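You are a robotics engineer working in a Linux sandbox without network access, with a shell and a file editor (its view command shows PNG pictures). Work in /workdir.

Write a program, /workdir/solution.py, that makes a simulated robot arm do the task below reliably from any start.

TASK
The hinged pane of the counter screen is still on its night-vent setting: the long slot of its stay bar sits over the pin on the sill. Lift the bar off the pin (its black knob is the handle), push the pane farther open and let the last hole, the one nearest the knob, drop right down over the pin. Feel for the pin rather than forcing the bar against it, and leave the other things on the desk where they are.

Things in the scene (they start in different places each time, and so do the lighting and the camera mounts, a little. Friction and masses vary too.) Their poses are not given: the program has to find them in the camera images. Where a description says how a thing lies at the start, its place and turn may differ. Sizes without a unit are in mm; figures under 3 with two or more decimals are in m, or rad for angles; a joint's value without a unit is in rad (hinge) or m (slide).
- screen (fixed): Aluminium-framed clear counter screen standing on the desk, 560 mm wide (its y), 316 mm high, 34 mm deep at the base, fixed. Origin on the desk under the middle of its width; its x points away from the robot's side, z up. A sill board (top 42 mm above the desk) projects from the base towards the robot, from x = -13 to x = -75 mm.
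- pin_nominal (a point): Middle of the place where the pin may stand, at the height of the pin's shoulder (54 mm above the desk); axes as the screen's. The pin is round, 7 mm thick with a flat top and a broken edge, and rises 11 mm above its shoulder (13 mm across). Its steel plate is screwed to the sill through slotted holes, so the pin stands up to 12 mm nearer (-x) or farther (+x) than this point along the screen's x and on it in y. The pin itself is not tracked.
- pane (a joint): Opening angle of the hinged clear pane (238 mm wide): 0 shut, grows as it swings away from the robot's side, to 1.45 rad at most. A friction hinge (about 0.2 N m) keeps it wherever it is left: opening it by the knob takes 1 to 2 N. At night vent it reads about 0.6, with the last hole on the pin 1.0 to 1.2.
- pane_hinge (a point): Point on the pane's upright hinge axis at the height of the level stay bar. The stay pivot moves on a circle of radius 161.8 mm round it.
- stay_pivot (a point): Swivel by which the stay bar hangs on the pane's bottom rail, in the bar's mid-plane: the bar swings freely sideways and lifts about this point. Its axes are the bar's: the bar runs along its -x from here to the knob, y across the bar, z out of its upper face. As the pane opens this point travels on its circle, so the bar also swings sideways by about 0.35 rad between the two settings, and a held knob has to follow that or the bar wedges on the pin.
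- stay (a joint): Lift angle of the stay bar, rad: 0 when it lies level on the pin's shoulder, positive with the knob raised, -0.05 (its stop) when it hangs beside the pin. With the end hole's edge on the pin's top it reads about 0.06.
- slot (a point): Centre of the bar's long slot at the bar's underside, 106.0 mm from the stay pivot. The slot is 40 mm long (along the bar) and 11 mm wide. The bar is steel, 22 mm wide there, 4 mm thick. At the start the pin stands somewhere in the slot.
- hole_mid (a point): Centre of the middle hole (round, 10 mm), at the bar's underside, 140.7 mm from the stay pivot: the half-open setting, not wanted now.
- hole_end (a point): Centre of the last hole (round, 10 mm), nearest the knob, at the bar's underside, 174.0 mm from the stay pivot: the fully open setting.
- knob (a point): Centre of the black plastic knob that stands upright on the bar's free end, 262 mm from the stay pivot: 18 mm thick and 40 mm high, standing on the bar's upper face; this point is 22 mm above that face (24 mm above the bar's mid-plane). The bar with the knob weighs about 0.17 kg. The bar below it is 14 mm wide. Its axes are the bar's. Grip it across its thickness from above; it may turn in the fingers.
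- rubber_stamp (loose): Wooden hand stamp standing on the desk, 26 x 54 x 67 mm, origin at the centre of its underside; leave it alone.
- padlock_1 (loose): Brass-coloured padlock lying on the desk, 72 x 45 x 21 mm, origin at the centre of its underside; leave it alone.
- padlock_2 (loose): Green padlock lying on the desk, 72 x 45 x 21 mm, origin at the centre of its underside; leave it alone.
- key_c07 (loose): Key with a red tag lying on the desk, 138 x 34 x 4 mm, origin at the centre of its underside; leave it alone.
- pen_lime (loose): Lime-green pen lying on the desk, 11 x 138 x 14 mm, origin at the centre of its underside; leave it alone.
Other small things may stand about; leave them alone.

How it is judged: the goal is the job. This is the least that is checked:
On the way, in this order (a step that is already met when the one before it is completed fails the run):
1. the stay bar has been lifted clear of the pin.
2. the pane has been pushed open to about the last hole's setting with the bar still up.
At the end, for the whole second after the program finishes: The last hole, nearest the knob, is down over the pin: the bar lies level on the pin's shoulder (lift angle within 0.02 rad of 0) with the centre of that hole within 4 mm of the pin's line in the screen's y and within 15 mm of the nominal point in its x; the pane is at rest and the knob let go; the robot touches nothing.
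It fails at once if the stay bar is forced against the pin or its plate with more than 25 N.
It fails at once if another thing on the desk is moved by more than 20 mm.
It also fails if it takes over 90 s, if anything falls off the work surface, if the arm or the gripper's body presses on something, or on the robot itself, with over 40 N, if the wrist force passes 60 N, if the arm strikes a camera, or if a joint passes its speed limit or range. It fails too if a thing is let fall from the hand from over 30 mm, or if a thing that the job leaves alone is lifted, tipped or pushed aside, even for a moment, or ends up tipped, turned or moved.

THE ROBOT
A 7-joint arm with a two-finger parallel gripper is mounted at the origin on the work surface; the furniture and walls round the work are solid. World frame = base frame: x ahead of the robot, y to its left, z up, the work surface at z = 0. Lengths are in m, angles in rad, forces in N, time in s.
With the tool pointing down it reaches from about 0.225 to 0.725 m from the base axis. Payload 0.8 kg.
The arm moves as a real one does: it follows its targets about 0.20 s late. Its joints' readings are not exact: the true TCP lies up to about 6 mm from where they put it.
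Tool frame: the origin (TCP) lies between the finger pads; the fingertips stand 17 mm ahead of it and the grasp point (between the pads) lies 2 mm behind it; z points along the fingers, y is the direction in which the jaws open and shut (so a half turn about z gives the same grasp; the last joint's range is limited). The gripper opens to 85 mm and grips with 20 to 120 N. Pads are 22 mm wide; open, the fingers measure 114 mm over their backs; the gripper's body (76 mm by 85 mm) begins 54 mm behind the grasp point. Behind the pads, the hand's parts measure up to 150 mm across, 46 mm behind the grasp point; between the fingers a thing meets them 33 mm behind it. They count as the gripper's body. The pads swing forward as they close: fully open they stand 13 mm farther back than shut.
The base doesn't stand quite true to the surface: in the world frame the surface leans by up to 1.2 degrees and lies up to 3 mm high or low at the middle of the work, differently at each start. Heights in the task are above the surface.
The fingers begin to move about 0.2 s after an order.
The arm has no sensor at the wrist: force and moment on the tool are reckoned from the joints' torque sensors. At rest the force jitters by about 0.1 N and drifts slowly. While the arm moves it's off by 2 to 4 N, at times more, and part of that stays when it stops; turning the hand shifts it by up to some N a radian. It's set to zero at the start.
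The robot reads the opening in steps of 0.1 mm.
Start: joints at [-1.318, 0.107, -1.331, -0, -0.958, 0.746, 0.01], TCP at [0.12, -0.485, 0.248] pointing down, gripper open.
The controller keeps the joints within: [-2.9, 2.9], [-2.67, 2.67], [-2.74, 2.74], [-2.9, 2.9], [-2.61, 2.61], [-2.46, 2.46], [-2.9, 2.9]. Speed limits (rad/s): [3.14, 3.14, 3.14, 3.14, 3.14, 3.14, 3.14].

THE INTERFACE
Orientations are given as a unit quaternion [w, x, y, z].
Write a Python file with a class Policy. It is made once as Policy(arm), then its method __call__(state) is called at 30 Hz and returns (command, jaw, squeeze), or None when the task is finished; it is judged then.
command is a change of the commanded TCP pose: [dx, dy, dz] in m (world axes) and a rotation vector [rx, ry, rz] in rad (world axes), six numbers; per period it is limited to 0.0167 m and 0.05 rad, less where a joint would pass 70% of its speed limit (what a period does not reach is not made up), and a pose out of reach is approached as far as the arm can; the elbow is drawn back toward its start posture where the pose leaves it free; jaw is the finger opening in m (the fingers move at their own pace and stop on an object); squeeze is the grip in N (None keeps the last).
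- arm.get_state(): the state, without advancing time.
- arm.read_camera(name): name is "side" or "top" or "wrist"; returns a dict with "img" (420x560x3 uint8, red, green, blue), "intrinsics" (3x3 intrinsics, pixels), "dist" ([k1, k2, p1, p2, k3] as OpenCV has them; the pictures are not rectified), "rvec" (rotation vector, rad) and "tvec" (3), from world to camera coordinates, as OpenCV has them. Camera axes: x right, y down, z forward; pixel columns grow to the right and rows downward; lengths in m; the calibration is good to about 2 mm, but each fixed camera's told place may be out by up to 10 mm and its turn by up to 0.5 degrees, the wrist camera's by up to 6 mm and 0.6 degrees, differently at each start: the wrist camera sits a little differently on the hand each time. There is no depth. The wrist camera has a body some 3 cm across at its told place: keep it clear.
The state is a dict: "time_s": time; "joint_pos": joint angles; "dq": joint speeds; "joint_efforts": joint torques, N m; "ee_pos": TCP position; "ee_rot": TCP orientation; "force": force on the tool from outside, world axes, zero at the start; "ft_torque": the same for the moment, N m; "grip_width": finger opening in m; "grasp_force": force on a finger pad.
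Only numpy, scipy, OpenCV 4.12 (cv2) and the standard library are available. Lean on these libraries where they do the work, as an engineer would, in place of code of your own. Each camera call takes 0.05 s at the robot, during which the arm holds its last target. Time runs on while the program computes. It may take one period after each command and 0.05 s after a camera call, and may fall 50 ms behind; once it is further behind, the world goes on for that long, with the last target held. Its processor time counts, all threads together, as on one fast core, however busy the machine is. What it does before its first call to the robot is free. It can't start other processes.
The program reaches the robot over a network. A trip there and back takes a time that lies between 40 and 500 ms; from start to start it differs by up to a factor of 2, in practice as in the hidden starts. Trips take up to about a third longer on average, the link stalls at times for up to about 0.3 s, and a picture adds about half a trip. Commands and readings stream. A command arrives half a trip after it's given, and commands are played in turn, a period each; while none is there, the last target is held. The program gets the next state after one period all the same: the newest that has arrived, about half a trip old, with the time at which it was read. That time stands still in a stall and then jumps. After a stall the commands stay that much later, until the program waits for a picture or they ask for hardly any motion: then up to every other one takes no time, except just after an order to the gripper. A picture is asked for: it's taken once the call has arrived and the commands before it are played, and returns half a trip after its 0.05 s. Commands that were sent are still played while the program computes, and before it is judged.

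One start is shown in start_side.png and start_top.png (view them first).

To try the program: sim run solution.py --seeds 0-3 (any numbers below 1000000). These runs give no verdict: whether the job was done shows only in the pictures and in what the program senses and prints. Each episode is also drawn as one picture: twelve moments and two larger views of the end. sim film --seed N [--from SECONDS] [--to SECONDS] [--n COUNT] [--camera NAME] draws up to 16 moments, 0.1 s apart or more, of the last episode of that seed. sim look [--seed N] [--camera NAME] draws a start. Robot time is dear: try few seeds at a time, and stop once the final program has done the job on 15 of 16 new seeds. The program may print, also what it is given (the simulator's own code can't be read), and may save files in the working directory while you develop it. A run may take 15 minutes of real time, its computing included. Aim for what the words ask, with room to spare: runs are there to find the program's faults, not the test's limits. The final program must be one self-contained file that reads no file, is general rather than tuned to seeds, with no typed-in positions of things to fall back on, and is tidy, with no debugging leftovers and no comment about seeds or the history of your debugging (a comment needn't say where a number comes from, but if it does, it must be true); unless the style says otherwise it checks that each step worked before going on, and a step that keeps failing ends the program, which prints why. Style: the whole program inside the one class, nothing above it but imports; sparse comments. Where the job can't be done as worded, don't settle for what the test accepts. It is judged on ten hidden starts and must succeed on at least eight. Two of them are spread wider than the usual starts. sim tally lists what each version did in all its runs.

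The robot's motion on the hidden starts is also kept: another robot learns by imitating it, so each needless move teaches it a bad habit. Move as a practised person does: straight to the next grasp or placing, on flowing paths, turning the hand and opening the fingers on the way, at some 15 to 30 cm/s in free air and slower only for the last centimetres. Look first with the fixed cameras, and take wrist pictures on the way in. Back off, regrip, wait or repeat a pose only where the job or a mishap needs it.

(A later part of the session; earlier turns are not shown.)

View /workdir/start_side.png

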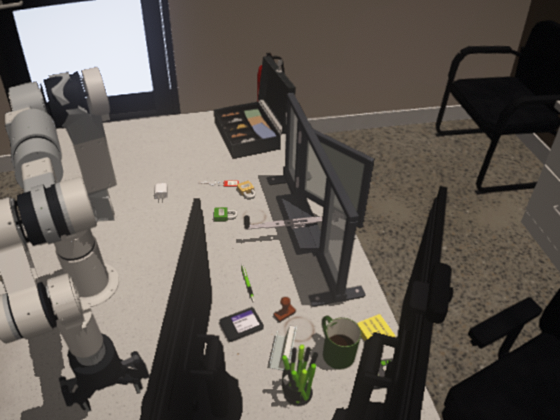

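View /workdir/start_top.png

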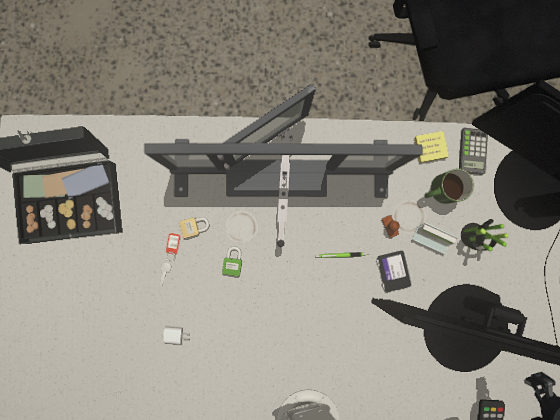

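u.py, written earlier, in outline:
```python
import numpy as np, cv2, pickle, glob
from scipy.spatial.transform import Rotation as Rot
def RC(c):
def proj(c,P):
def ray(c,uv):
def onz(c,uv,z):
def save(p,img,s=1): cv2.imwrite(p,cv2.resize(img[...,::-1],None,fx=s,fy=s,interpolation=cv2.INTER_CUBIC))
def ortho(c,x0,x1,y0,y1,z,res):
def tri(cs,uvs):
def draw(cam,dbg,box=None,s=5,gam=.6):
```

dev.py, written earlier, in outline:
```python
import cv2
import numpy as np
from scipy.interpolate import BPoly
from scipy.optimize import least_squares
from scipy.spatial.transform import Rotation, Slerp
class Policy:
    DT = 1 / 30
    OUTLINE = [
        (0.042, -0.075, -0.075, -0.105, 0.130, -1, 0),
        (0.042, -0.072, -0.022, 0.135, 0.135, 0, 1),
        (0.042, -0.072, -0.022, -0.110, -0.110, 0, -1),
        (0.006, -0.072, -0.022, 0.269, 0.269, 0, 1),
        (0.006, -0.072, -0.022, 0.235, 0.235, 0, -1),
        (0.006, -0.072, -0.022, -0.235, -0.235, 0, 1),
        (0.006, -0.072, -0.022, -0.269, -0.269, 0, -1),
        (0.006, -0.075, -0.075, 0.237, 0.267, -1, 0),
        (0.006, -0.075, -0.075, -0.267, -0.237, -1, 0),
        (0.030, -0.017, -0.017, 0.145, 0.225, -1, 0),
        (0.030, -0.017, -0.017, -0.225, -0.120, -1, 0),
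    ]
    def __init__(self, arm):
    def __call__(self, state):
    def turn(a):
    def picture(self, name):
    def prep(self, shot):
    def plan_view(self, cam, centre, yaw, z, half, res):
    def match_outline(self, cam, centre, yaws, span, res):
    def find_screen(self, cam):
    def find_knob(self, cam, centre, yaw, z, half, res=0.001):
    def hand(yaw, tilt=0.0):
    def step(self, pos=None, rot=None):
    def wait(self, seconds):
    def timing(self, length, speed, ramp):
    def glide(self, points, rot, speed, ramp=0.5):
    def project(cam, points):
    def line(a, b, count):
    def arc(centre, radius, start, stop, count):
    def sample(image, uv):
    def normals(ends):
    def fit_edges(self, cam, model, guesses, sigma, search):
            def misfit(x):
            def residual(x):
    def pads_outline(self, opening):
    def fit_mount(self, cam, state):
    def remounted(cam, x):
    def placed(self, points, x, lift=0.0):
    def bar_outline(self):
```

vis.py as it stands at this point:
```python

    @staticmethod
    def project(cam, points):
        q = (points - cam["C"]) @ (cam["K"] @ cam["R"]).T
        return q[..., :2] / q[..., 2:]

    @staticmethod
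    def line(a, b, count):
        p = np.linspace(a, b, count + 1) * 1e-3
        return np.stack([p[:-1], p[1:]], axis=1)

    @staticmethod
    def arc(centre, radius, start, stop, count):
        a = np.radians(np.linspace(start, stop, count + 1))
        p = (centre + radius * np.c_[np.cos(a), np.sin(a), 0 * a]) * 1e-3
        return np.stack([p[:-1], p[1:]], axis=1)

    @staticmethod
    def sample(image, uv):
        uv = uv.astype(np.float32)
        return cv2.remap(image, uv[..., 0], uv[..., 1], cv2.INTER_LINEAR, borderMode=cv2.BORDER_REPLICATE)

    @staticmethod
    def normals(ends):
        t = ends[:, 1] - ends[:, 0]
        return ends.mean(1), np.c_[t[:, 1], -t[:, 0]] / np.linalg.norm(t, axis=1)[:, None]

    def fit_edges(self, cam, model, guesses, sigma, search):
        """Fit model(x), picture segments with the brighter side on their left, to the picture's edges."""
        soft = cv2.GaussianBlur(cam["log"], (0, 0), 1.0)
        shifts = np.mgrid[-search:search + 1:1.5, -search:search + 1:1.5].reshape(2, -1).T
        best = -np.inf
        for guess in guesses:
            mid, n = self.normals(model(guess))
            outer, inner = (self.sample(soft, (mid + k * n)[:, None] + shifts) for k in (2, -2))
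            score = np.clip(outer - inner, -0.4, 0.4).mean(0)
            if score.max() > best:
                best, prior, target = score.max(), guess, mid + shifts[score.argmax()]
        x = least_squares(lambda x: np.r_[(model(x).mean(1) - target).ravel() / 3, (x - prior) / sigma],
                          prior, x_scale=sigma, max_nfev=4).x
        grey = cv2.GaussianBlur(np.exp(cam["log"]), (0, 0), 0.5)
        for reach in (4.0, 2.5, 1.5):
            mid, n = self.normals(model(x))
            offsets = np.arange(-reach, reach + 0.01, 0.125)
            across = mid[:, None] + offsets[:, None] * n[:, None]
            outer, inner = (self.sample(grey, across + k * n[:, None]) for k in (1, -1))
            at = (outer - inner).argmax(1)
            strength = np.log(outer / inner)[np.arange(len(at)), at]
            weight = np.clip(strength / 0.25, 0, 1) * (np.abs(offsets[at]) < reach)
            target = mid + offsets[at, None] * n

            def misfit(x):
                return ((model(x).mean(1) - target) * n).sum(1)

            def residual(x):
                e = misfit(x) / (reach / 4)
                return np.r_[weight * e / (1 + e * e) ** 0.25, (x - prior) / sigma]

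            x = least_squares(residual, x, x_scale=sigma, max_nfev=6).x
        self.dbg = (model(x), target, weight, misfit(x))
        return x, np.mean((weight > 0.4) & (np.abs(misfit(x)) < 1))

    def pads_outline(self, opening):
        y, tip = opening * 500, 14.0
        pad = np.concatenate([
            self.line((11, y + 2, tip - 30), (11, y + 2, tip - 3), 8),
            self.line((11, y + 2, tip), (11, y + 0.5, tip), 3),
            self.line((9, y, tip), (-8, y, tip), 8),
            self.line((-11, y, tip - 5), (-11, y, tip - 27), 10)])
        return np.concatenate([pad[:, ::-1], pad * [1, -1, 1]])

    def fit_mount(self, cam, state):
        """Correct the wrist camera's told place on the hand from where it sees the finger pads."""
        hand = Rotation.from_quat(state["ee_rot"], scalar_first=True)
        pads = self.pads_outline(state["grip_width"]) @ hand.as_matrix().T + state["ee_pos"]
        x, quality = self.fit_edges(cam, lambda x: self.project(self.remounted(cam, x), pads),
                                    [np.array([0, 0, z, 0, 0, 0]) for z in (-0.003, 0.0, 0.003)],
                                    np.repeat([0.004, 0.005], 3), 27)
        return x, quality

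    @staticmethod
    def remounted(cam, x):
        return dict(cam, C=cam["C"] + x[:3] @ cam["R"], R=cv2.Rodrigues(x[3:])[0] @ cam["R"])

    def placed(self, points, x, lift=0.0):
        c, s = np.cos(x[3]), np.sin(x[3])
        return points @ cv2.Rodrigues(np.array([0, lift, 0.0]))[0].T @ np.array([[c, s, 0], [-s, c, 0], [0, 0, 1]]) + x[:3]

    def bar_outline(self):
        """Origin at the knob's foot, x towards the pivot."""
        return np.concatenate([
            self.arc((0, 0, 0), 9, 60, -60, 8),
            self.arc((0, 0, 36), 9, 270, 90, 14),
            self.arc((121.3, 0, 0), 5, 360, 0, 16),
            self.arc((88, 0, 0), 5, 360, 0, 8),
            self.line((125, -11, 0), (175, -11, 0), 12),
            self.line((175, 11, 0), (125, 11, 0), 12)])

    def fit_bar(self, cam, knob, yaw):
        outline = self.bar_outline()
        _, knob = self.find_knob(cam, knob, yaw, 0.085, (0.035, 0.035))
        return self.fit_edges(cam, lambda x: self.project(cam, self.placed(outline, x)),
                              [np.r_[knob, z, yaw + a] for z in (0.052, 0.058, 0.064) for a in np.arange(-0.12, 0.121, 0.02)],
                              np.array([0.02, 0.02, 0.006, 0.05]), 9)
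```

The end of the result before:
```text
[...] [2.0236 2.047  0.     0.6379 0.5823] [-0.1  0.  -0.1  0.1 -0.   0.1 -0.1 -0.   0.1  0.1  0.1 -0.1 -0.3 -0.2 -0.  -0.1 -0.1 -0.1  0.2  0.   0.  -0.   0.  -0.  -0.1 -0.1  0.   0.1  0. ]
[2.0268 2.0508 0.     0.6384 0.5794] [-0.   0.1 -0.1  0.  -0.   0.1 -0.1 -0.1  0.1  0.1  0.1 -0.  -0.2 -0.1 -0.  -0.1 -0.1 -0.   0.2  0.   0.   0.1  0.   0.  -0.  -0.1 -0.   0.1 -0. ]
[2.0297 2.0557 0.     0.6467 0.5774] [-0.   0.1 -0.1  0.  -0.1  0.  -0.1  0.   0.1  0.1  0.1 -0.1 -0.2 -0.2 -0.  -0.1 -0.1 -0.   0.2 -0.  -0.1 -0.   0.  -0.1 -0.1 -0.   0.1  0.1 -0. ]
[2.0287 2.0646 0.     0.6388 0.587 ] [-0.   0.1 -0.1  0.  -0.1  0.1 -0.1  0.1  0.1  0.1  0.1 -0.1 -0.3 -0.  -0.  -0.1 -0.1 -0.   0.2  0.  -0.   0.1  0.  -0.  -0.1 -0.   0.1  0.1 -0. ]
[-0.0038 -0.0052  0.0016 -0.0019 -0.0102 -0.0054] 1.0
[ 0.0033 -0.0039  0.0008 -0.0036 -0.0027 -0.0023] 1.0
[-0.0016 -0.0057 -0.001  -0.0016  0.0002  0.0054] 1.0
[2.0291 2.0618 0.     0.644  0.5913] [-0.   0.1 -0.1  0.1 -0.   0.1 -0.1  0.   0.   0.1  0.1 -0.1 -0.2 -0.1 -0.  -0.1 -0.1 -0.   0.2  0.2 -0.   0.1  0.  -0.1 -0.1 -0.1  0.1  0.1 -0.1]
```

```bash
cd /workdir; python3 - <<'E'
s=open('vis.py').read()
s=s.replace("y, tip = opening * 500, 14.0","y, tip = opening * 500, 12.0")
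s=s.replace("self.line((-11, y, tip - 5), (-11, y, tip - 27), 10)","self.line((-11, y + 0.6, tip - 5), (-11, y + 0.6, tip - 27), 10)")
s=s.replace("self.arc((0, 0, 0), 9, 60, -60, 8)","self.arc((0, 0, 0), 6.5, 50, -50, 6)").replace("self.arc((0, 0, 36), 9, 270, 90, 14)","self.arc((0, 0, 40), 8, 260, 100, 14)")
open('vis.py','w').write(s)
E
cat > probe2_tail.py <<'E'

    def snap(self, tag, name="wrist"):
        shot = self.arm.read_camera(name)
        self.state = self.arm.get_state()
        self.rec["shots"].append((tag, shot, self.state, self.pos.copy(), self.rot.as_quat()))
        return self.prep(shot)

    def sync(self):
        self.pos = np.array(self.state["ee_pos"])
        self.rot = Rotation.from_quat(self.state["ee_rot"], scalar_first=True)

    def run(self):
        import pickle, time
        self.rec = dict(shots=[], log=[])
        self.sync()
        self.tag = ""
        for c in self.job():
            self.rec["log"].append((self.state, self.pos.copy(), self.rot.as_quat(), self.tag))
            yield c
        pickle.dump(self.rec, open("d/p2_%d.pkl" % (time.time() * 100), "wb"))

    def pivot_at(self, point, distance):
        gap = point - self.hinge
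        d = np.linalg.norm(gap)
        a = np.arccos(np.clip((0.1618 ** 2 + d * d - distance ** 2) / (2 * 0.1618 * d), -1, 1))
        return self.hinge + self.turn(a) @ gap * 0.1618 / d

    def bar_turn(self, foot):
        lift = np.arcsin((foot[2] - self.level) / 0.262)
        along = self.pivot_at(foot[:2], 0.262 * np.cos(lift)) - foot[:2]
        return Rotation.from_euler("ZY", [np.arctan2(along[1], along[0]), lift])

    def foot_for(self, point, lift):
        pivot = self.pivot_at(point, 0.174 * np.cos(lift))
        return np.r_[pivot + (point - pivot) * 0.262 / 0.174, self.level + 0.262 * np.sin(lift)]

    def hold_at(self, foot):
        self.foot = foot
        r = self.bar_turn(foot)
        return self.step(foot + r.apply(self.grip[0]), r * self.grip[1])

    def carry(self, points, speed, ramp=0.4):
        curve = BPoly(np.array([self.foot, *points])[:, None], [0, 1])
        u = np.linspace(0, 1, 200)
        arc = np.r_[0, np.cumsum(np.linalg.norm(np.diff(curve(u), axis=0), axis=1) + 1e-12)]
        for s in np.minimum(self.timing(arc[-1], speed, ramp), 1):
            yield self.hold_at(curve(np.interp(s * arc[-1], arc, u)))

    def job(self):
        cam = self.snap("top", "top")
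        s, xy, yaw = self.find_screen(cam)
        k, knob = self.find_knob(cam, xy + self.turn(yaw) @ [-0.19, 0], yaw, 0.09, (0.05, 0.05))
        print(s, xy, yaw, k, knob)
        self.rec["fit"] = (xy, yaw, knob)
        self.jaw = 0.06
        h = yaw - 0.06
        d = self.turn(h)[:, 0]
        view = np.r_[knob + 0.02 * d, 0.175]
        yield from self.glide([(0.14, -0.28, 0.42), (0.2, 0.03, 0.42), view], self.hand(h, -0.265), 0.3, 0.7)
        yield from self.wait(0.3)
        cam = self.snap("view")
        self.sync()
        m, q = self.fit_mount(cam, self.state)
        bar, q2 = self.fit_bar(self.remounted(cam, m), knob, h)
        print("mount", m.round(4), q, "bar", bar.round(4), q2)
        self.rec["bar"] = (m, bar)
        if min(q, q2) < 0.5:
            return
        self.level = bar[2]
        S = self.turn(yaw)
        origin = xy + bar[:2] - knob
        pivot = S.T @ (bar[:2] + 0.262 * self.turn(bar[3])[:, 0] - origin)
        hinge = np.array([-0.005, pivot[1] + np.sqrt(0.1618 ** 2 - (pivot[0] + 0.005) ** 2)])
        self.hinge = origin + S @ hinge
        pin = bar[:2] + 0.158 * self.turn(bar[3])[:, 0]
        print("pivot", pivot, "hinge", hinge)
        self.rec["hinge"] = (self.hinge, origin, pin)
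        grasp = bar[:3] + [0, 0, 0.024]
        self.jaw = 0.034
        self.tag = "descend"
        yield from self.glide([grasp + [0, 0, 0.04], grasp], self.hand(bar[3], -0.28), 0.16, 0.5)
        yield from self.wait(0.2)
        self.jaw = 0.0
        self.tag = "close"
        yield from self.wait(1.1)
        print("grip", self.state["grip_width"], self.state["grasp_force"], self.state["ee_pos"] - self.pos)
        self.foot = bar[:3]
        r = self.bar_turn(self.foot)
        self.grip = (r.inv().apply(self.pos - self.foot), r.inv() * self.rot)
        self.tag = "lift"
        end = self.foot_for(pin, 0.1)
        side = self.bar_turn(end).apply([0, 0.03, 0])
        up = self.foot_for(pin, 0.1) * 0 + np.r_[self.foot[:2] + 0.003 * d, self.level + 0.04]
        yield from self.carry([up], 0.1)
        self.tag = "push"
        yield from self.carry([up + np.r_[0.03 * d, 0], end + side], 0.1)
        self.tag = "still"
        yield from self.wait(0.3)
        self.snap("held")
        self.tag = "swing"
        over = self.foot_for(pin + 0.015 * self.bar_turn(end).apply([1, 0, 0])[:2], 0.08)
        yield from self.carry([over], 0.06)
        yield from self.wait(0.7)
        self.snap("over")
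        self.tag = "feel"
        f0 = self.state["force"].copy()
        for i in range(200):
            if self.state["force"][2] - f0[2] > 5 or self.foot[2] < self.level + 0.008:
                break
            yield self.hold_at(self.foot - [0, 0, 0.00005])
        self.tag = "stay"
        yield from self.wait(1.0)
        self.snap("on")
        self.tag = "back"
        yield from self.carry([self.foot + [0, 0, 0.004]], 0.02)
        yield from self.wait(0.7)
E
cat base.py vis.py probe2_tail.py > probe2.py; sim run probe2.py --seeds 3-4
```

```text
seed 3: ran (20.93 s, 0.12 s of it while the program computed)
  peaks (forces smoothed over 0.04 s; joint_speed as a share of its limit): {'wrist_N': 7.53, 'joint_speed': 0.47}
  printed:
    0.4012581676234718 [0.60475644 0.05012655] 0.021000000000000577 1.0014732 [0.41577711 0.04715762]
    mount [-0.0013 -0.0017  0.0047 -0.0046 -0.0045 -0.0028] 0.9827586206896551 bar [ 0.4188  0.0577  0.0519 -0.0147] 0.8235294117647058
    pivot [ 0.07283261 -0.00836387] hinge [-0.005       0.13348579]
    grip 0.01728 20.546091693104245 [ 2.68137117e-04 -9.40595219e-05 -1.57582833e-04]
seed 4: ran (21.91 s, 0.14 s of it while the program computed)
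  peaks (forces smoothed over 0.04 s; joint_speed as a share of its limit): {'wrist_N': 7.05, 'joint_speed': 0.48}
  printed:
    0.4566169482453511 [0.63840939 0.08255403] -0.11199999999999953 1.3100023 [0.453463   0.10234877]
    mount [-0.0012  0.0007 -0.0023 -0.0047 -0.0048 -0.0048] 1.0 bar [ 0.4644  0.1011  0.0578 -0.1299] 0.8529411764705882
    pivot [ 0.07595781 -0.00570173] hinge [-0.005       0.13438779]
    grip 0.01728 20.29821521253325 [ 0.00034138  0.0002893  -0.0001083 ]
seed 3 drawn, picture: /workdir/pics/film_11_3.png
seed 4 drawn, picture: /workdir/pics/film_11_4.png
2 run
```

```bash
cd /workdir; python3 -c "
from u import *
rows=[]
for f in sorted(glob.glob('d/p2*')):
    r=pickle.load(open(f,'rb'))
    rows+=[s[1]['img'] for s in r['shots'][1:]]
    print(f)
    lv=[l for l in r['log'] if l[3]=='close'][-1][1][2]
    for st,p,q,tag in r['log'][::5]:
        if tag: print(tag,'%.2f'%st['time_s'],((st['ee_pos']-p)*1e3).round(2),'z %.2f %.2f'%((p[2]-lv)*1e3,(st['ee_pos'][2]-lv)*1e3),st['force'].round(1),st['grip_width'],round(st['grasp_force'],1))
save('/tmp/a.png',tile(rows,4),0.88)
"
```

View /tmp/a.png

View /workdir/pics/film_11_3.png

```text
d/p2_179921444037.pkl
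descend 4.63 [ 0.01 -0.01  0.02] z 109.60 109.62 [-3.1 -0.4 -1. ] 0.060000000000000005 0.0
descend 4.80 [ 0.97 -0.88  3.54] z 105.86 109.40 [-3.3 -0.4 -1. ] 0.060000000000000005 0.0
descend 4.97 [ 5.07 -4.74 20.54] z 88.79 109.33 [-3.4 -0.2 -0.9] 0.060000000000000005 0.0
descend 5.14 [10.45 -9.79 45.79] z 63.48 109.27 [-3.3 -0.3 -0.9] 0.060000000000000005 0.0
descend 5.31 [ 14.76 -13.8   70.08] z 37.31 107.40 [-2.7 -0.  -0.8] 0.0456 0.0
descend 5.47 [ 14.74 -13.22  84.08] z 13.00 97.07 [-1.6 -0.7 -0.7] 0.033960000000000004 0.0
descend 5.64 [10.1  -8.98 74.41] z 1.15 75.56 [-0.1 -1.1 -2.5] 0.033960000000000004 0.0
descend 5.80 [ 5.66 -4.84 51.72] z 0.00 51.72 [ 0.7 -1.3 -1.6] 0.033960000000000004 0.0
descend 5.97 [ 1.92 -1.55 25.08] z 0.00 25.08 [-0.4 -0.7 -3.4] 0.033960000000000004 0.0
close 6.13 [ 0.03 -0.48  7.75] z 0.00 7.75 [-1.4  1.5 -2.8] 0.033960000000000004 0.0
close 6.31 [ 0.42 -0.11  1.59] z 0.00 1.59 [-0.6  0.6 -0.9] 0.033960000000000004 0.0
close 6.47 [0.54 0.02 0.5 ] z 0.00 0.50 [-0.6  0.9 -0.8] 0.033960000000000004 0.0
close 6.64 [0.37 0.01 0.07] z 0.00 0.07 [-0.8  1.1 -0.6] 0.02568 0.0
close 6.80 [ 0.28 -0.09 -0.07] z 0.00 -0.07 [-1.   0.4  0.1] 0.01728 20.5
close 6.97 [ 0.28 -0.11 -0.14] z 0.00 -0.14 [-1.2  0.7  0.1] 0.01728 20.5
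lift 7.14 [ 0.24 -0.1  -0.34] z 0.17 -0.17 [-1.4  0.6  0.3] 0.01728 20.5
lift 7.30 [-0.76 -0.05 -6.44] z 6.24 -0.20 [-1.3  0.6  0.4] 0.01728 20.6
lift 7.47 [ -3.35   0.   -21.83] z 21.58 -0.24 [-1.3  0.5  0.4] 0.01728 20.6
lift 7.64 [ -5.71   0.07 -35.93] z 35.70 -0.23 [-1.3  0.4  0.5] 0.01728 20.6
lift 7.81 [ -6.38   0.11 -39.61] z 39.69 0.08 [ 0.6  0.2 -1.9] 0.01728 20.4
push 7.96 [ -7.54   0.34 -32.57] z 39.71 7.15 [-0.3  0.2 -2.6] 0.01728 20.4
push 8.14 [-16.22   0.46 -17.18] z 39.18 22.00 [-3.1 -0.9 -3.2] 0.01728 20.5
push 8.31 [-30.3    1.    -3.86] z 36.73 32.87 [-2.5 -1.5 -3. ] 0.01728 20.5
push 8.47 [-45.31   1.66   4.58] z 32.47 37.05 [-3.4 -1.7 -3.6] 0.01728 20.5
push 8.64 [-54.1    1.87  10.3 ] z 27.61 37.91 [-4.4 -0.9 -4. ] 0.01728 20.5
push 8.81 [-42.93   1.75  11.21] z 26.05 37.26 [-3.7 -0.3 -3. ] 0.01728 20.4
still 8.97 [-28.39   0.79   7.63] z 26.04 33.67 [-2.9 -0.2 -2.9] 0.01728 20.4
still 9.12 [-14.49   0.03   3.45] z 26.04 29.48 [-3.2 -1.  -2.5] 0.01728 20.4
swing 9.90 [-1.05  1.08 -0.16] z 25.85 25.69 [-4.5 -1.3 -2.9] 0.01728 20.3
swing 10.07 [-5.91  6.69  0.85] z 24.87 25.72 [-4.4 -1.1 -3. ] 0.01728 20.3
swing 10.23 [-12.35  14.14   2.14] z 23.58 25.72 [-4.5 -1.3 -2.9] 0.01728 20.3
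swing 10.41 [-18.43  21.2    3.29] z 22.29 25.58 [-4.8 -0.7 -3.4] 0.01728 20.3
swing 10.57 [-21.08  24.32   3.84] z 21.18 25.02 [-5.1 -0.3 -3.1] 0.01728 20.3
swing 10.72 [-17.19  20.01   3.01] z 20.86 23.88 [-3.7 -1.3 -4. ] 0.01728 20.3
swing 10.89 [-10.67  12.66   1.71] z 20.86 22.57 [-3.8 -1.2 -2.7] 0.01728 20.3
swing 11.07 [-4.13  5.03  0.3 ] z 20.86 21.16 [-3.2 -1.5 -3.2] 0.01728 20.3
swing 11.23 [-0.66  0.8  -0.47] z 20.86 20.39 [-3.1 -2.2 -3. ] 0.01728 20.3
swing 11.40 [ 0.15  0.1  -0.35] z 20.86 20.51 [-3.2 -1.7 -3.8] 0.01728 20.3
feel 12.17 [ 0.4  -0.02 -0.08] z 20.71 20.63 [-3.4 -1.8 -4.2] 0.01728 20.3
feel 12.33 [0.41 0.07 0.21] z 20.46 20.67 [-3.1 -1.6 -4.2] 0.01728 20.2
feel 12.50 [0.4  0.11 0.47] z 20.22 20.69 [-3.1 -1.6 -4.1] 0.01728 20.2
feel 12.66 [0.39 0.18 0.72] z 19.97 20.68 [-2.9 -1.5 -4.4] 0.01728 20.2
feel 12.83 [0.47 0.06 0.93] z 19.72 20.65 [-3.4 -1.6 -4.1] 0.01728 20.2
feel 13.00 [ 0.67 -0.06  1.09] z 19.47 20.56 [-3.6 -1.6 -4.3] 0.01728 20.3
feel 13.17 [0.5  0.12 0.42] z 19.22 19.64 [-3.2 -1.2 -4.1] 0.01728 20.2
feel 13.33 [0.48 0.17 0.53] z 18.97 19.51 [-2.8 -1.1 -4.5] 0.01728 20.2
feel 13.49 [0.45 0.18 0.67] z 18.73 19.40 [-2.2 -0.9 -4.4] 0.01728 20.2
feel 13.67 [0.44 0.18 0.74] z 18.48 19.22 [-1.6 -0.5 -4.5] 0.01728 20.2
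feel 13.83 [0.42 0.12 0.7 ] z 18.23 18.93 [-1.6 -0.5 -4.3] 0.01728 20.2
feel 14.00 [0.42 0.13 0.7 ] z 17.98 18.68 [-1.7 -0.3 -4.2] 0.01728 20.2
feel 14.16 [0.4  0.1  0.68] z 17.73 18.41 [-1.6  0.  -4.3] 0.01728 20.2
feel 14.33 [0.4  0.1  0.67] z 17.48 18.15 [-1.4  0.2 -4.3] 0.01728 20.2
feel 14.49 [0.41 0.08 0.7 ] z 17.24 17.93 [-1.1  0.1 -4.5] 0.01728 20.2
feel 14.66 [0.39 0.08 0.68] z 16.99 17.67 [-1.5  0.2 -4.7] 0.01728 20.2
feel 14.83 [0.35 0.08 0.66] z 16.74 17.39 [-1.7  0.1 -4.7] 0.01728 20.2
feel 15.00 [0.35 0.09 0.66] z 16.49 17.15 [-1.6  0.2 -4.7] 0.01728 20.2
feel 15.17 [0.35 0.05 0.66] z 16.24 16.90 [-1.4  0.1 -4.7] 0.01728 20.2
feel 15.33 [0.3  0.06 0.63] z 15.99 16.62 [-1.3  0.1 -4.6] 0.01728 20.2
feel 15.50 [0.32 0.05 0.66] z 15.74 16.40 [-1.   0.1 -4.7] 0.01728 20.2
feel 15.67 [0.27 0.06 0.64] z 15.50 16.13 [-0.7 -0.  -4.1] 0.01728 20.2
feel 15.83 [0.29 0.04 0.79] z 15.25 16.04 [-0.6 -0.2 -3.5] 0.01728 20.2
feel 16.00 [0.34 0.07 0.98] z 15.00 15.97 [-1.  -0.3 -2.4] 0.01728 20.3
feel 16.17 [0.37 0.03 1.14] z 14.75 15.89 [-1.6 -0.3 -1.1] 0.01728 20.5
feel 16.33 [0.39 0.02 1.29] z 14.50 15.79 [-2.2 -0.5  0.7] 0.01728 20.6
stay 16.50 [ 0.42 -0.    1.24] z 14.45 15.69 [-3.1 -0.7  2.7] 0.01728 20.8
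stay 16.67 [ 0.39 -0.02  1.17] z 14.45 15.62 [-3.6 -0.7  3.6] 0.01728 20.9
stay 16.82 [ 0.4  -0.02  1.11] z 14.45 15.56 [-4.  -0.9  4. ] 0.01728 20.9
stay 17.00 [ 0.4  -0.02  1.08] z 14.45 15.53 [-4.2 -0.7  4.5] 0.01728 21.0
stay 17.17 [ 0.43 -0.04  1.11] z 14.45 15.56 [-4.2 -0.7  4.5] 0.01728 21.0
stay 17.33 [ 0.39 -0.01  1.08] z 14.45 15.53 [-4.2 -0.7  4.5] 0.01728 21.0
back 18.10 [ 0.39 -0.05  0.84] z 14.70 15.54 [-4.3 -0.7  4.6] 0.01728 21.0
back 18.27 [ 0.22 -0.13 -1.14] z 16.70 15.56 [-4.2 -0.7  4.7] 0.01728 21.0
back 18.43 [ 0.08 -0.18 -2.78] z 18.32 15.54 [-4.2 -0.7  4.7] 0.01728 21.0
back 18.60 [ 0.08 -0.17 -2.88] z 18.43 15.55 [-4.2 -0.7  4.6] 0.01728 21.0
back 18.75 [ 0.06 -0.15 -2.75] z 18.43 15.68 [-2.8 -0.6  1.2] 0.01728 20.7
back 18.93 [ 0.06 -0.1  -2.24] z 18.43 16.19 [-0.5  0.  -4.1] 0.01728 20.2
back 19.10 [-0.14 -0.09 -1.3 ] z 18.43 17.13 [-0.6 -0.2 -4.2] 0.01728 20.2
d/p2_179921444154.pkl
descend 4.82 [ 0.   -0.    0.02] z 103.57 103.59 [ 4.3 -0.9  0.6] 0.060000000000000005 0.0
descend 4.99 [ 0.65 -0.45  3.59] z 99.79 103.37 [ 4.3 -0.7  0.6] 0.060000000000000005 0.0
descend 5.14 [ 3.13 -2.34 20.79] z 82.57 103.36 [ 4.3 -0.7  0.5] 0.060000000000000005 0.0
descend 5.32 [ 6.21 -4.68 46.14] z 57.22 103.36 [ 4.3 -0.8  0.7] 0.060000000000000005 0.0
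descend 5.47 [ 9.78 -6.05 72.1 ] z 31.31 103.41 [ 4.9 -0.5  0.9] 0.0468 0.0
descend 5.64 [ 9.04 -6.15 82.81] z 9.09 91.90 [4.3 0.5 0.1] 0.033960000000000004 0.0
descend 5.83 [ 5.26 -3.76 66.47] z 0.47 66.93 [3.9 0.4 0.3] 0.033960000000000004 0.0
descend 5.98 [ 2.67 -1.82 42.89] z 0.00 42.89 [4.  0.1 0.2] 0.033960000000000004 0.0
close 6.16 [ 0.83 -0.58 18.8 ] z 0.00 18.80 [ 4.7 -0.3 -1.6] 0.033960000000000004 0.0
close 6.33 [-0.2  -0.12  4.56] z 0.00 4.56 [ 4.4 -1.6  1. ] 0.033960000000000004 0.0
close 6.49 [0.55 0.38 1.26] z 0.00 1.26 [ 4.2 -1.7  1.5] 0.033960000000000004 0.0
close 6.66 [0.47 0.44 0.45] z 0.00 0.45 [ 3.9 -1.9  1.9] 0.033960000000000004 0.0
close 6.82 [0.38 0.33 0.1 ] z 0.00 0.10 [ 4.5 -1.9  1.6] 0.02076 0.0
close 6.99 [ 0.37  0.38 -0.  ] z 0.00 -0.00 [ 4.3 -1.7  2.1] 0.01728 20.3
close 7.16 [ 0.33  0.32 -0.08] z 0.00 -0.08 [ 4.1 -1.5  2.6] 0.01728 20.3
lift 7.32 [ 0.26  0.3  -0.66] z 0.54 -0.13 [ 3.8 -1.4  2.8] 0.01728 20.3
lift 7.49 [-1.12  0.49 -9.  ] z 8.85 -0.14 [ 4.1 -1.2  2.5] 0.01728 20.3
lift 7.66 [ -3.8    0.86 -25.03] z 24.86 -0.17 [ 4.2 -1.1  2.9] 0.01728 20.3
lift 7.83 [ -5.91   0.98 -37.55] z 37.34 -0.21 [ 5.1 -0.5  2.7] 0.01728 20.3
lift 7.98 [ -6.45  -0.72 -37.  ] z 39.72 2.72 [ 6.2 -0.6 -0.9] 0.01728 20.1
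push 8.15 [ -7.26  -0.45 -24.69] z 39.70 15.00 [ 4.9  0.6 -1.7] 0.01728 20.1
push 8.32 [-17.19   1.21  -9.72] z 38.85 29.13 [ 3.5  2.4 -0.4] 0.01728 20.2
push 8.48 [-31.87   3.9   -0.27] z 36.01 35.75 [ 4.2  2.1 -1.3] 0.01728 20.1
push 8.66 [-46.82   6.77   6.64] z 31.44 38.08 [ 3.6  1.1 -1.4] 0.01728 20.2
push 8.82 [-51.58   7.4   10.93] z 26.98 37.90 [ 1.8 -0.5 -1.3] 0.01728 20.2
push 8.98 [-38.33   5.42  10.31] z 26.04 36.34 [ 3.1 -1.  -0.7] 0.01728 20.2
still 9.16 [-23.08   2.36   5.85] z 26.04 31.89 [2.8 0.6 0.8] 0.01728 20.2
swing 9.90 [-0.22 -0.12 -0.34] z 26.03 25.69 [ 3.7 -1.7 -0. ] 0.01728 20.1
swing 10.07 [-1.39  1.94  0.02] z 25.72 25.75 [ 3.8 -1.5 -0.2] 0.01728 20.1
swing 10.24 [-6.12  8.91  1.16] z 24.61 25.78 [ 3.7 -1.2 -0.1] 0.01728 20.1
swing 10.41 [-11.7   17.02   2.46] z 23.32 25.78 [ 3.4 -1.4 -0.1] 0.01728 20.1
swing 10.57 [-16.55  24.13   3.52] z 22.03 25.55 [ 3.5 -0.5  0.1] 0.01728 20.1
swing 10.74 [-17.29  25.36   3.75] z 21.05 24.80 [ 2.6 -0.2 -1.1] 0.01728 20.1
swing 10.91 [-13.1   19.01   2.64] z 20.86 23.50 [ 2.8  1.1 -0.1] 0.01728 20.1
swing 11.07 [-7.53 10.92  1.31] z 20.86 22.17 [ 4.   0.6 -0.6] 0.01728 20.1
swing 11.23 [-2.7   3.81  0.17] z 20.86 21.03 [ 3.2  0.7 -0. ] 0.01728 20.1
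swing 11.41 [-0.29  0.42 -0.38] z 20.86 20.48 [ 2.8  1.5 -0. ] 0.01728 20.1
swing 11.57 [ 0.26  0.12 -0.2 ] z 20.86 20.66 [ 3.   1.3 -0.1] 0.01728 20.1
feel 12.33 [0.5  0.03 0.04] z 20.66 20.71 [ 3.4  1.6 -0.3] 0.01728 20.1
feel 12.49 [0.54 0.05 0.34] z 20.41 20.76 [ 3.7  1.7 -0.4] 0.01728 20.1
feel 12.65 [0.57 0.09 0.64] z 20.17 20.81 [ 4.   1.8 -0.3] 0.01728 20.1
feel 12.82 [0.55 0.13 0.86] z 19.92 20.78 [ 3.9  1.6 -0.3] 0.01728 20.1
feel 13.00 [0.63 0.02 1.06] z 19.67 20.73 [ 3.3  1.6 -0. ] 0.01728 20.1
feel 13.17 [0.81 0.07 0.83] z 19.42 20.25 [3.5 1.9 0.1] 0.01728 20.1
feel 13.33 [0.7  0.15 0.5 ] z 19.17 19.67 [4.4 2.2 0.2] 0.01728 20.1
feel 13.50 [0.7  0.14 0.74] z 18.92 19.66 [5.  2.3 0. ] 0.01728 20.1
feel 13.66 [0.7  0.16 0.86] z 18.68 19.54 [5.6 2.5 0.3] 0.01728 20.1
feel 13.82 [0.65 0.14 0.84] z 18.43 19.26 [ 5.9  2.6 -0.2] 0.01728 20.0
feel 14.00 [0.66 0.12 0.83] z 18.18 19.01 [6.4 2.9 0.1] 0.01728 20.0
feel 14.16 [0.62 0.1  0.81] z 17.93 18.74 [6.7 2.7 0.1] 0.01728 20.0
feel 14.33 [0.61 0.1  0.8 ] z 17.68 18.48 [ 6.7  2.9 -0.2] 0.01728 20.0
feel 14.49 [0.57 0.1  0.79] z 17.43 18.23 [ 6.8  3.2 -0.2] 0.01728 20.0
feel 14.66 [0.57 0.06 0.81] z 17.19 18.00 [7.3 3.1 0.1] 0.01728 20.0
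feel 14.82 [0.52 0.07 0.77] z 16.94 17.70 [7.6 3.  0.1] 0.01728 20.0
feel 15.00 [0.52 0.04 0.76] z 16.69 17.45 [ 7.6  2.8 -0.1] 0.01728 20.0
feel 15.16 [0.42 0.06 0.75] z 16.44 17.19 [ 7.7  2.5 -0.3] 0.01728 20.0
feel 15.33 [0.35 0.   0.69] z 16.19 16.88 [ 7.9  2.3 -0.3] 0.01728 20.0
feel 15.49 [0.31 0.01 0.67] z 15.94 16.61 [ 7.8  2.6 -0.1] 0.01728 20.0
feel 15.65 [0.28 0.   0.68] z 15.69 16.37 [7.9 2.4 0.1] 0.01728 20.0
feel 15.83 [0.27 0.02 0.64] z 15.45 16.09 [7.6 2.4 0.3] 0.01728 20.0
feel 16.00 [0.26 0.   0.66] z 15.20 15.85 [7.6 2.3 0.2] 0.01728 20.0
feel 16.16 [0.25 0.   0.66] z 14.95 15.60 [7.5 2.3 0.2] 0.01728 20.0
feel 16.32 [ 0.21 -0.01  0.63] z 14.70 15.33 [ 7.   2.  -0.1] 0.01728 20.0
feel 16.50 [ 0.2  -0.01  0.61] z 14.45 15.06 [7.2 2.2 0.3] 0.01728 20.0
feel 16.66 [ 0.18 -0.    0.59] z 14.20 14.80 [7.1 2.1 0.3] 0.01728 20.0
feel 16.82 [0.21 0.01 0.77] z 13.95 14.73 [6.8 1.9 0.8] 0.01728 20.1
feel 16.99 [ 0.21 -0.01  0.94] z 13.70 14.64 [6.2 1.8 1.6] 0.01728 20.2
feel 17.17 [ 0.23 -0.    1.07] z 13.46 14.53 [5.4 1.7 3. ] 0.01728 20.3
feel 17.32 [ 0.26 -0.01  1.25] z 13.21 14.46 [5.  1.5 4.5] 0.01728 20.4
stay 17.48 [ 0.27 -0.    1.21] z 13.16 14.37 [4.3 1.4 6.1] 0.01728 20.5
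stay 17.67 [ 0.27 -0.05  1.06] z 13.16 14.22 [3.7 1.6 7.9] 0.01728 20.7
stay 17.82 [ 0.27 -0.07  1.01] z 13.16 14.17 [3.4 1.5 8.7] 0.01728 20.8
stay 18.00 [ 0.28 -0.06  1.  ] z 13.16 14.16 [3.1 1.5 8.8] 0.01728 20.8
stay 18.16 [ 0.29 -0.07  1.  ] z 13.16 14.16 [3.2 1.5 8.7] 0.01728 20.8
stay 18.32 [ 0.31 -0.06  1.02] z 13.16 14.18 [3.2 1.4 9. ] 0.01728 20.8
back 19.08 [ 0.3  -0.07  0.78] z 13.41 14.18 [3.3 1.2 9. ] 0.01728 20.8
back 19.23 [ 0.1  -0.15 -1.26] z 15.41 14.15 [3.3 1.5 8.9] 0.01728 20.8
back 19.41 [-0.04 -0.15 -2.87] z 17.03 14.16 [3.3 1.3 8.9] 0.01728 20.8
back 19.57 [-0.05 -0.17 -2.98] z 17.14 14.16 [3.2 1.4 9. ] 0.01728 20.8
back 19.73 [-0.01 -0.15 -2.75] z 17.14 14.38 [4.8 1.4 5. ] 0.01728 20.4
back 19.91 [-0.05 -0.14 -2.38] z 17.14 14.76 [6.2 2.3 0.5] 0.01728 20.1
back 20.08 [ 0.17 -0.04 -1.13] z 17.14 16.01 [ 6.7  2.  -0.3] 0.01728 20.0
```

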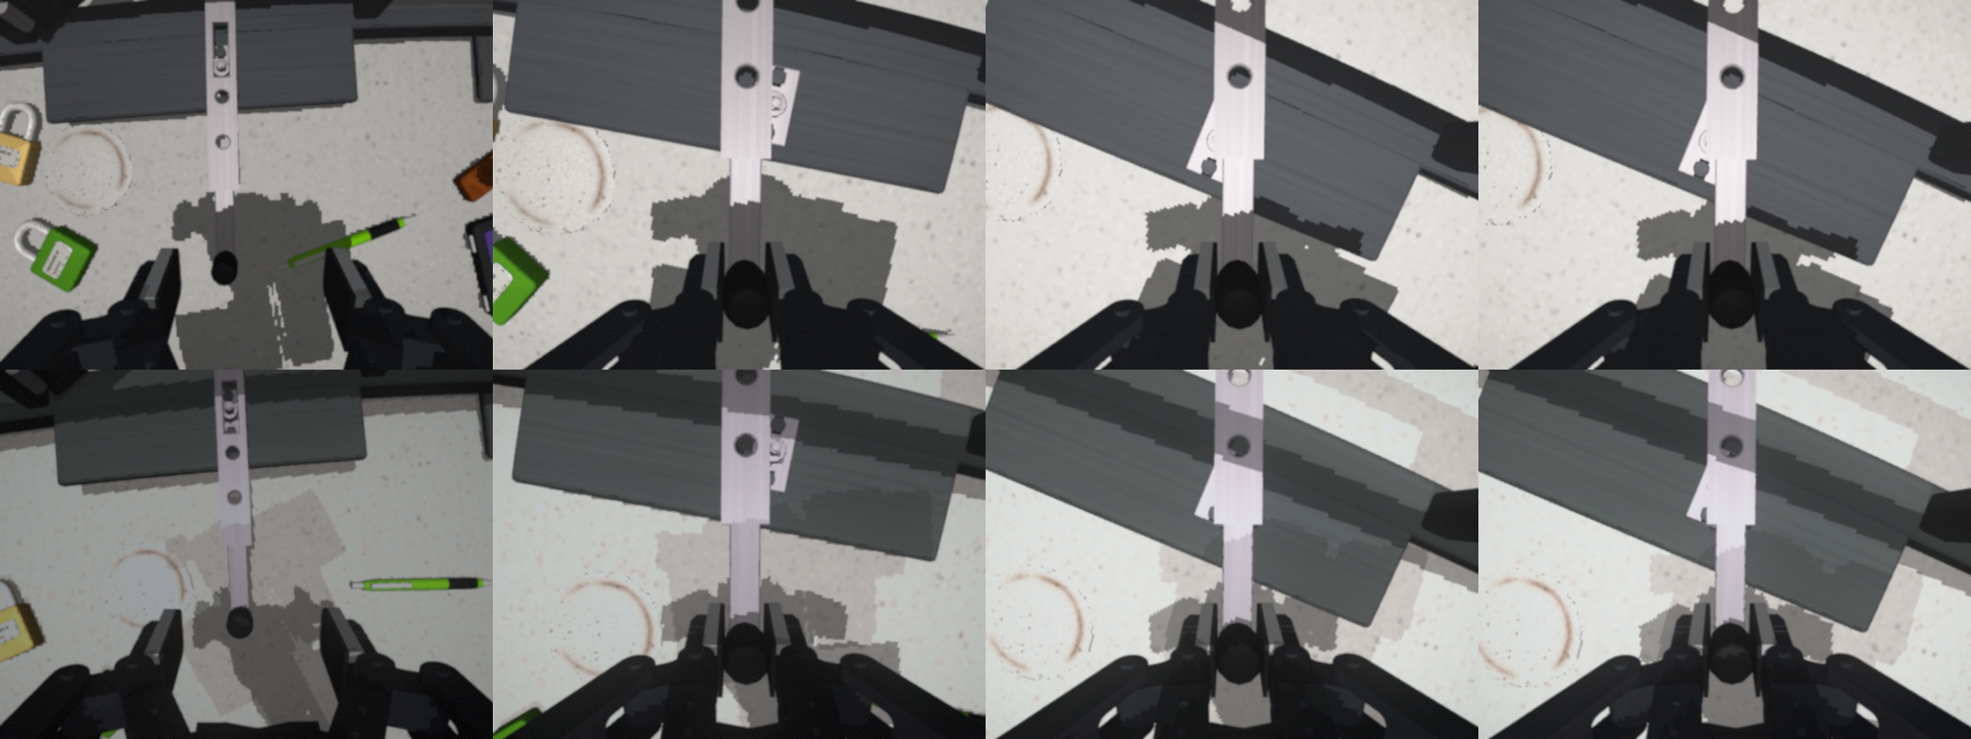

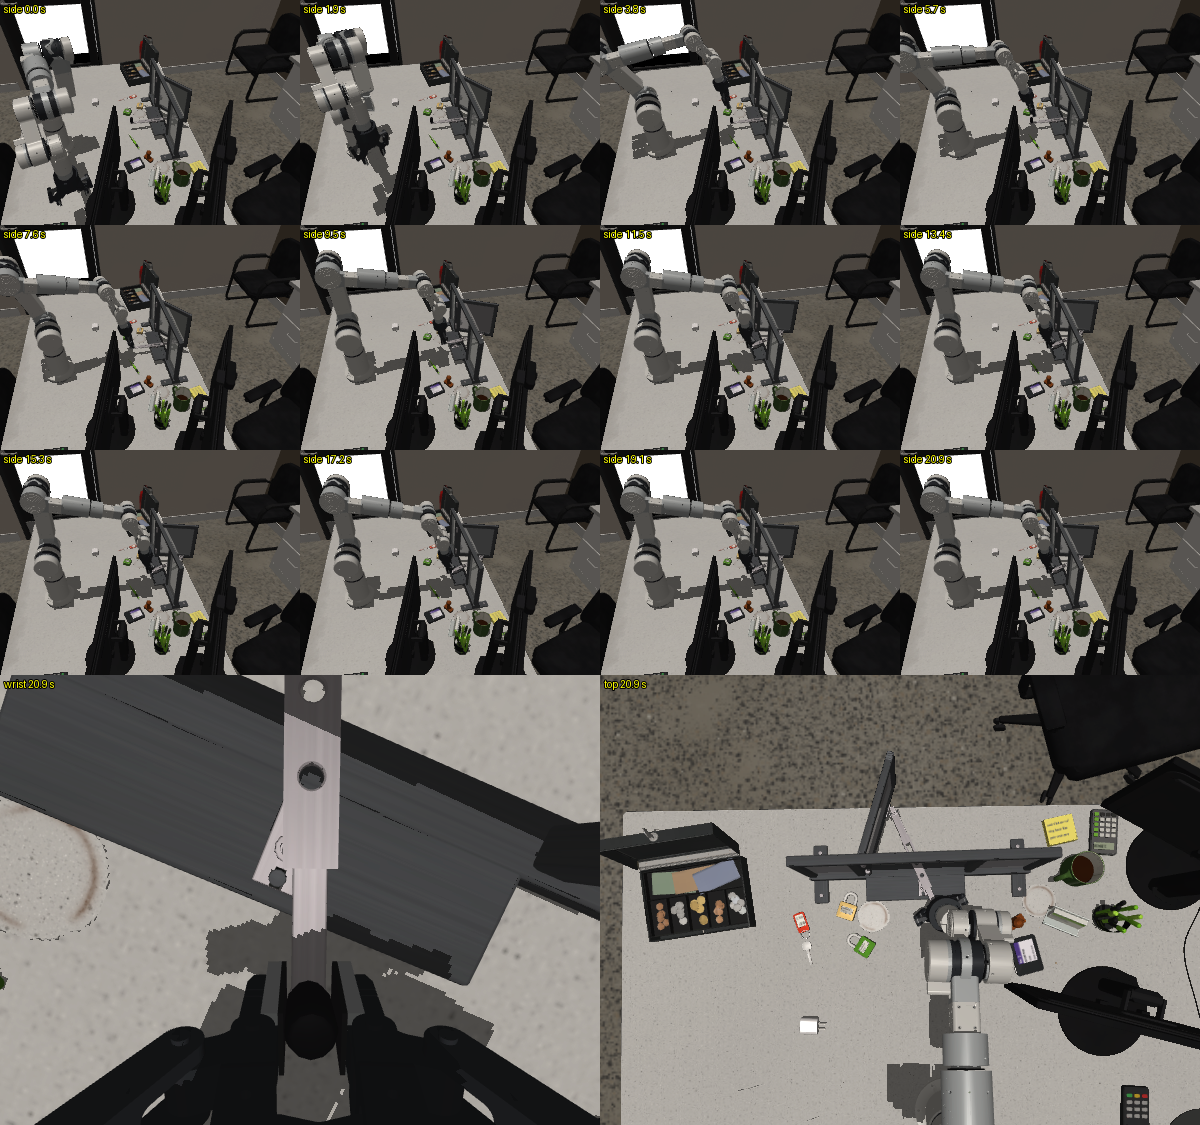

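```bash
cd /workdir; cat base.py vis.py > dev.py; cat > t8.py <<'E'
from u import *
from dev import Policy
p=Policy.__new__(Policy);A=[]
for f in sorted(glob.glob('d/p2*')):
    r=pickle.load(open(f,'rb'));xy,yaw,kn=r['fit'];m,bar=r['bar'];pin=r['hinge'][2]
    for s in r['shots'][1:4]:
        cam=p.remounted(p.prep(s[1]),m)
        g=np.exp(p.plan_view(cam,pin,yaw,bar[2]-.013,(.045,.03),.0001))[::-1,::-1]
        im=cv2.cvtColor((255*g/g.max()).astype('u1'),cv2.COLOR_GRAY2RGB)
        for k in range(0,901,50): cv2.line(im,(0,k),(12,k),(255,0,0));cv2.line(im,(k,0),(k,12),(255,0,0))
        A.append(im)
save('/tmp/a.png',tile(A,3))
E
python3 t8.py
```

View /tmp/a.png

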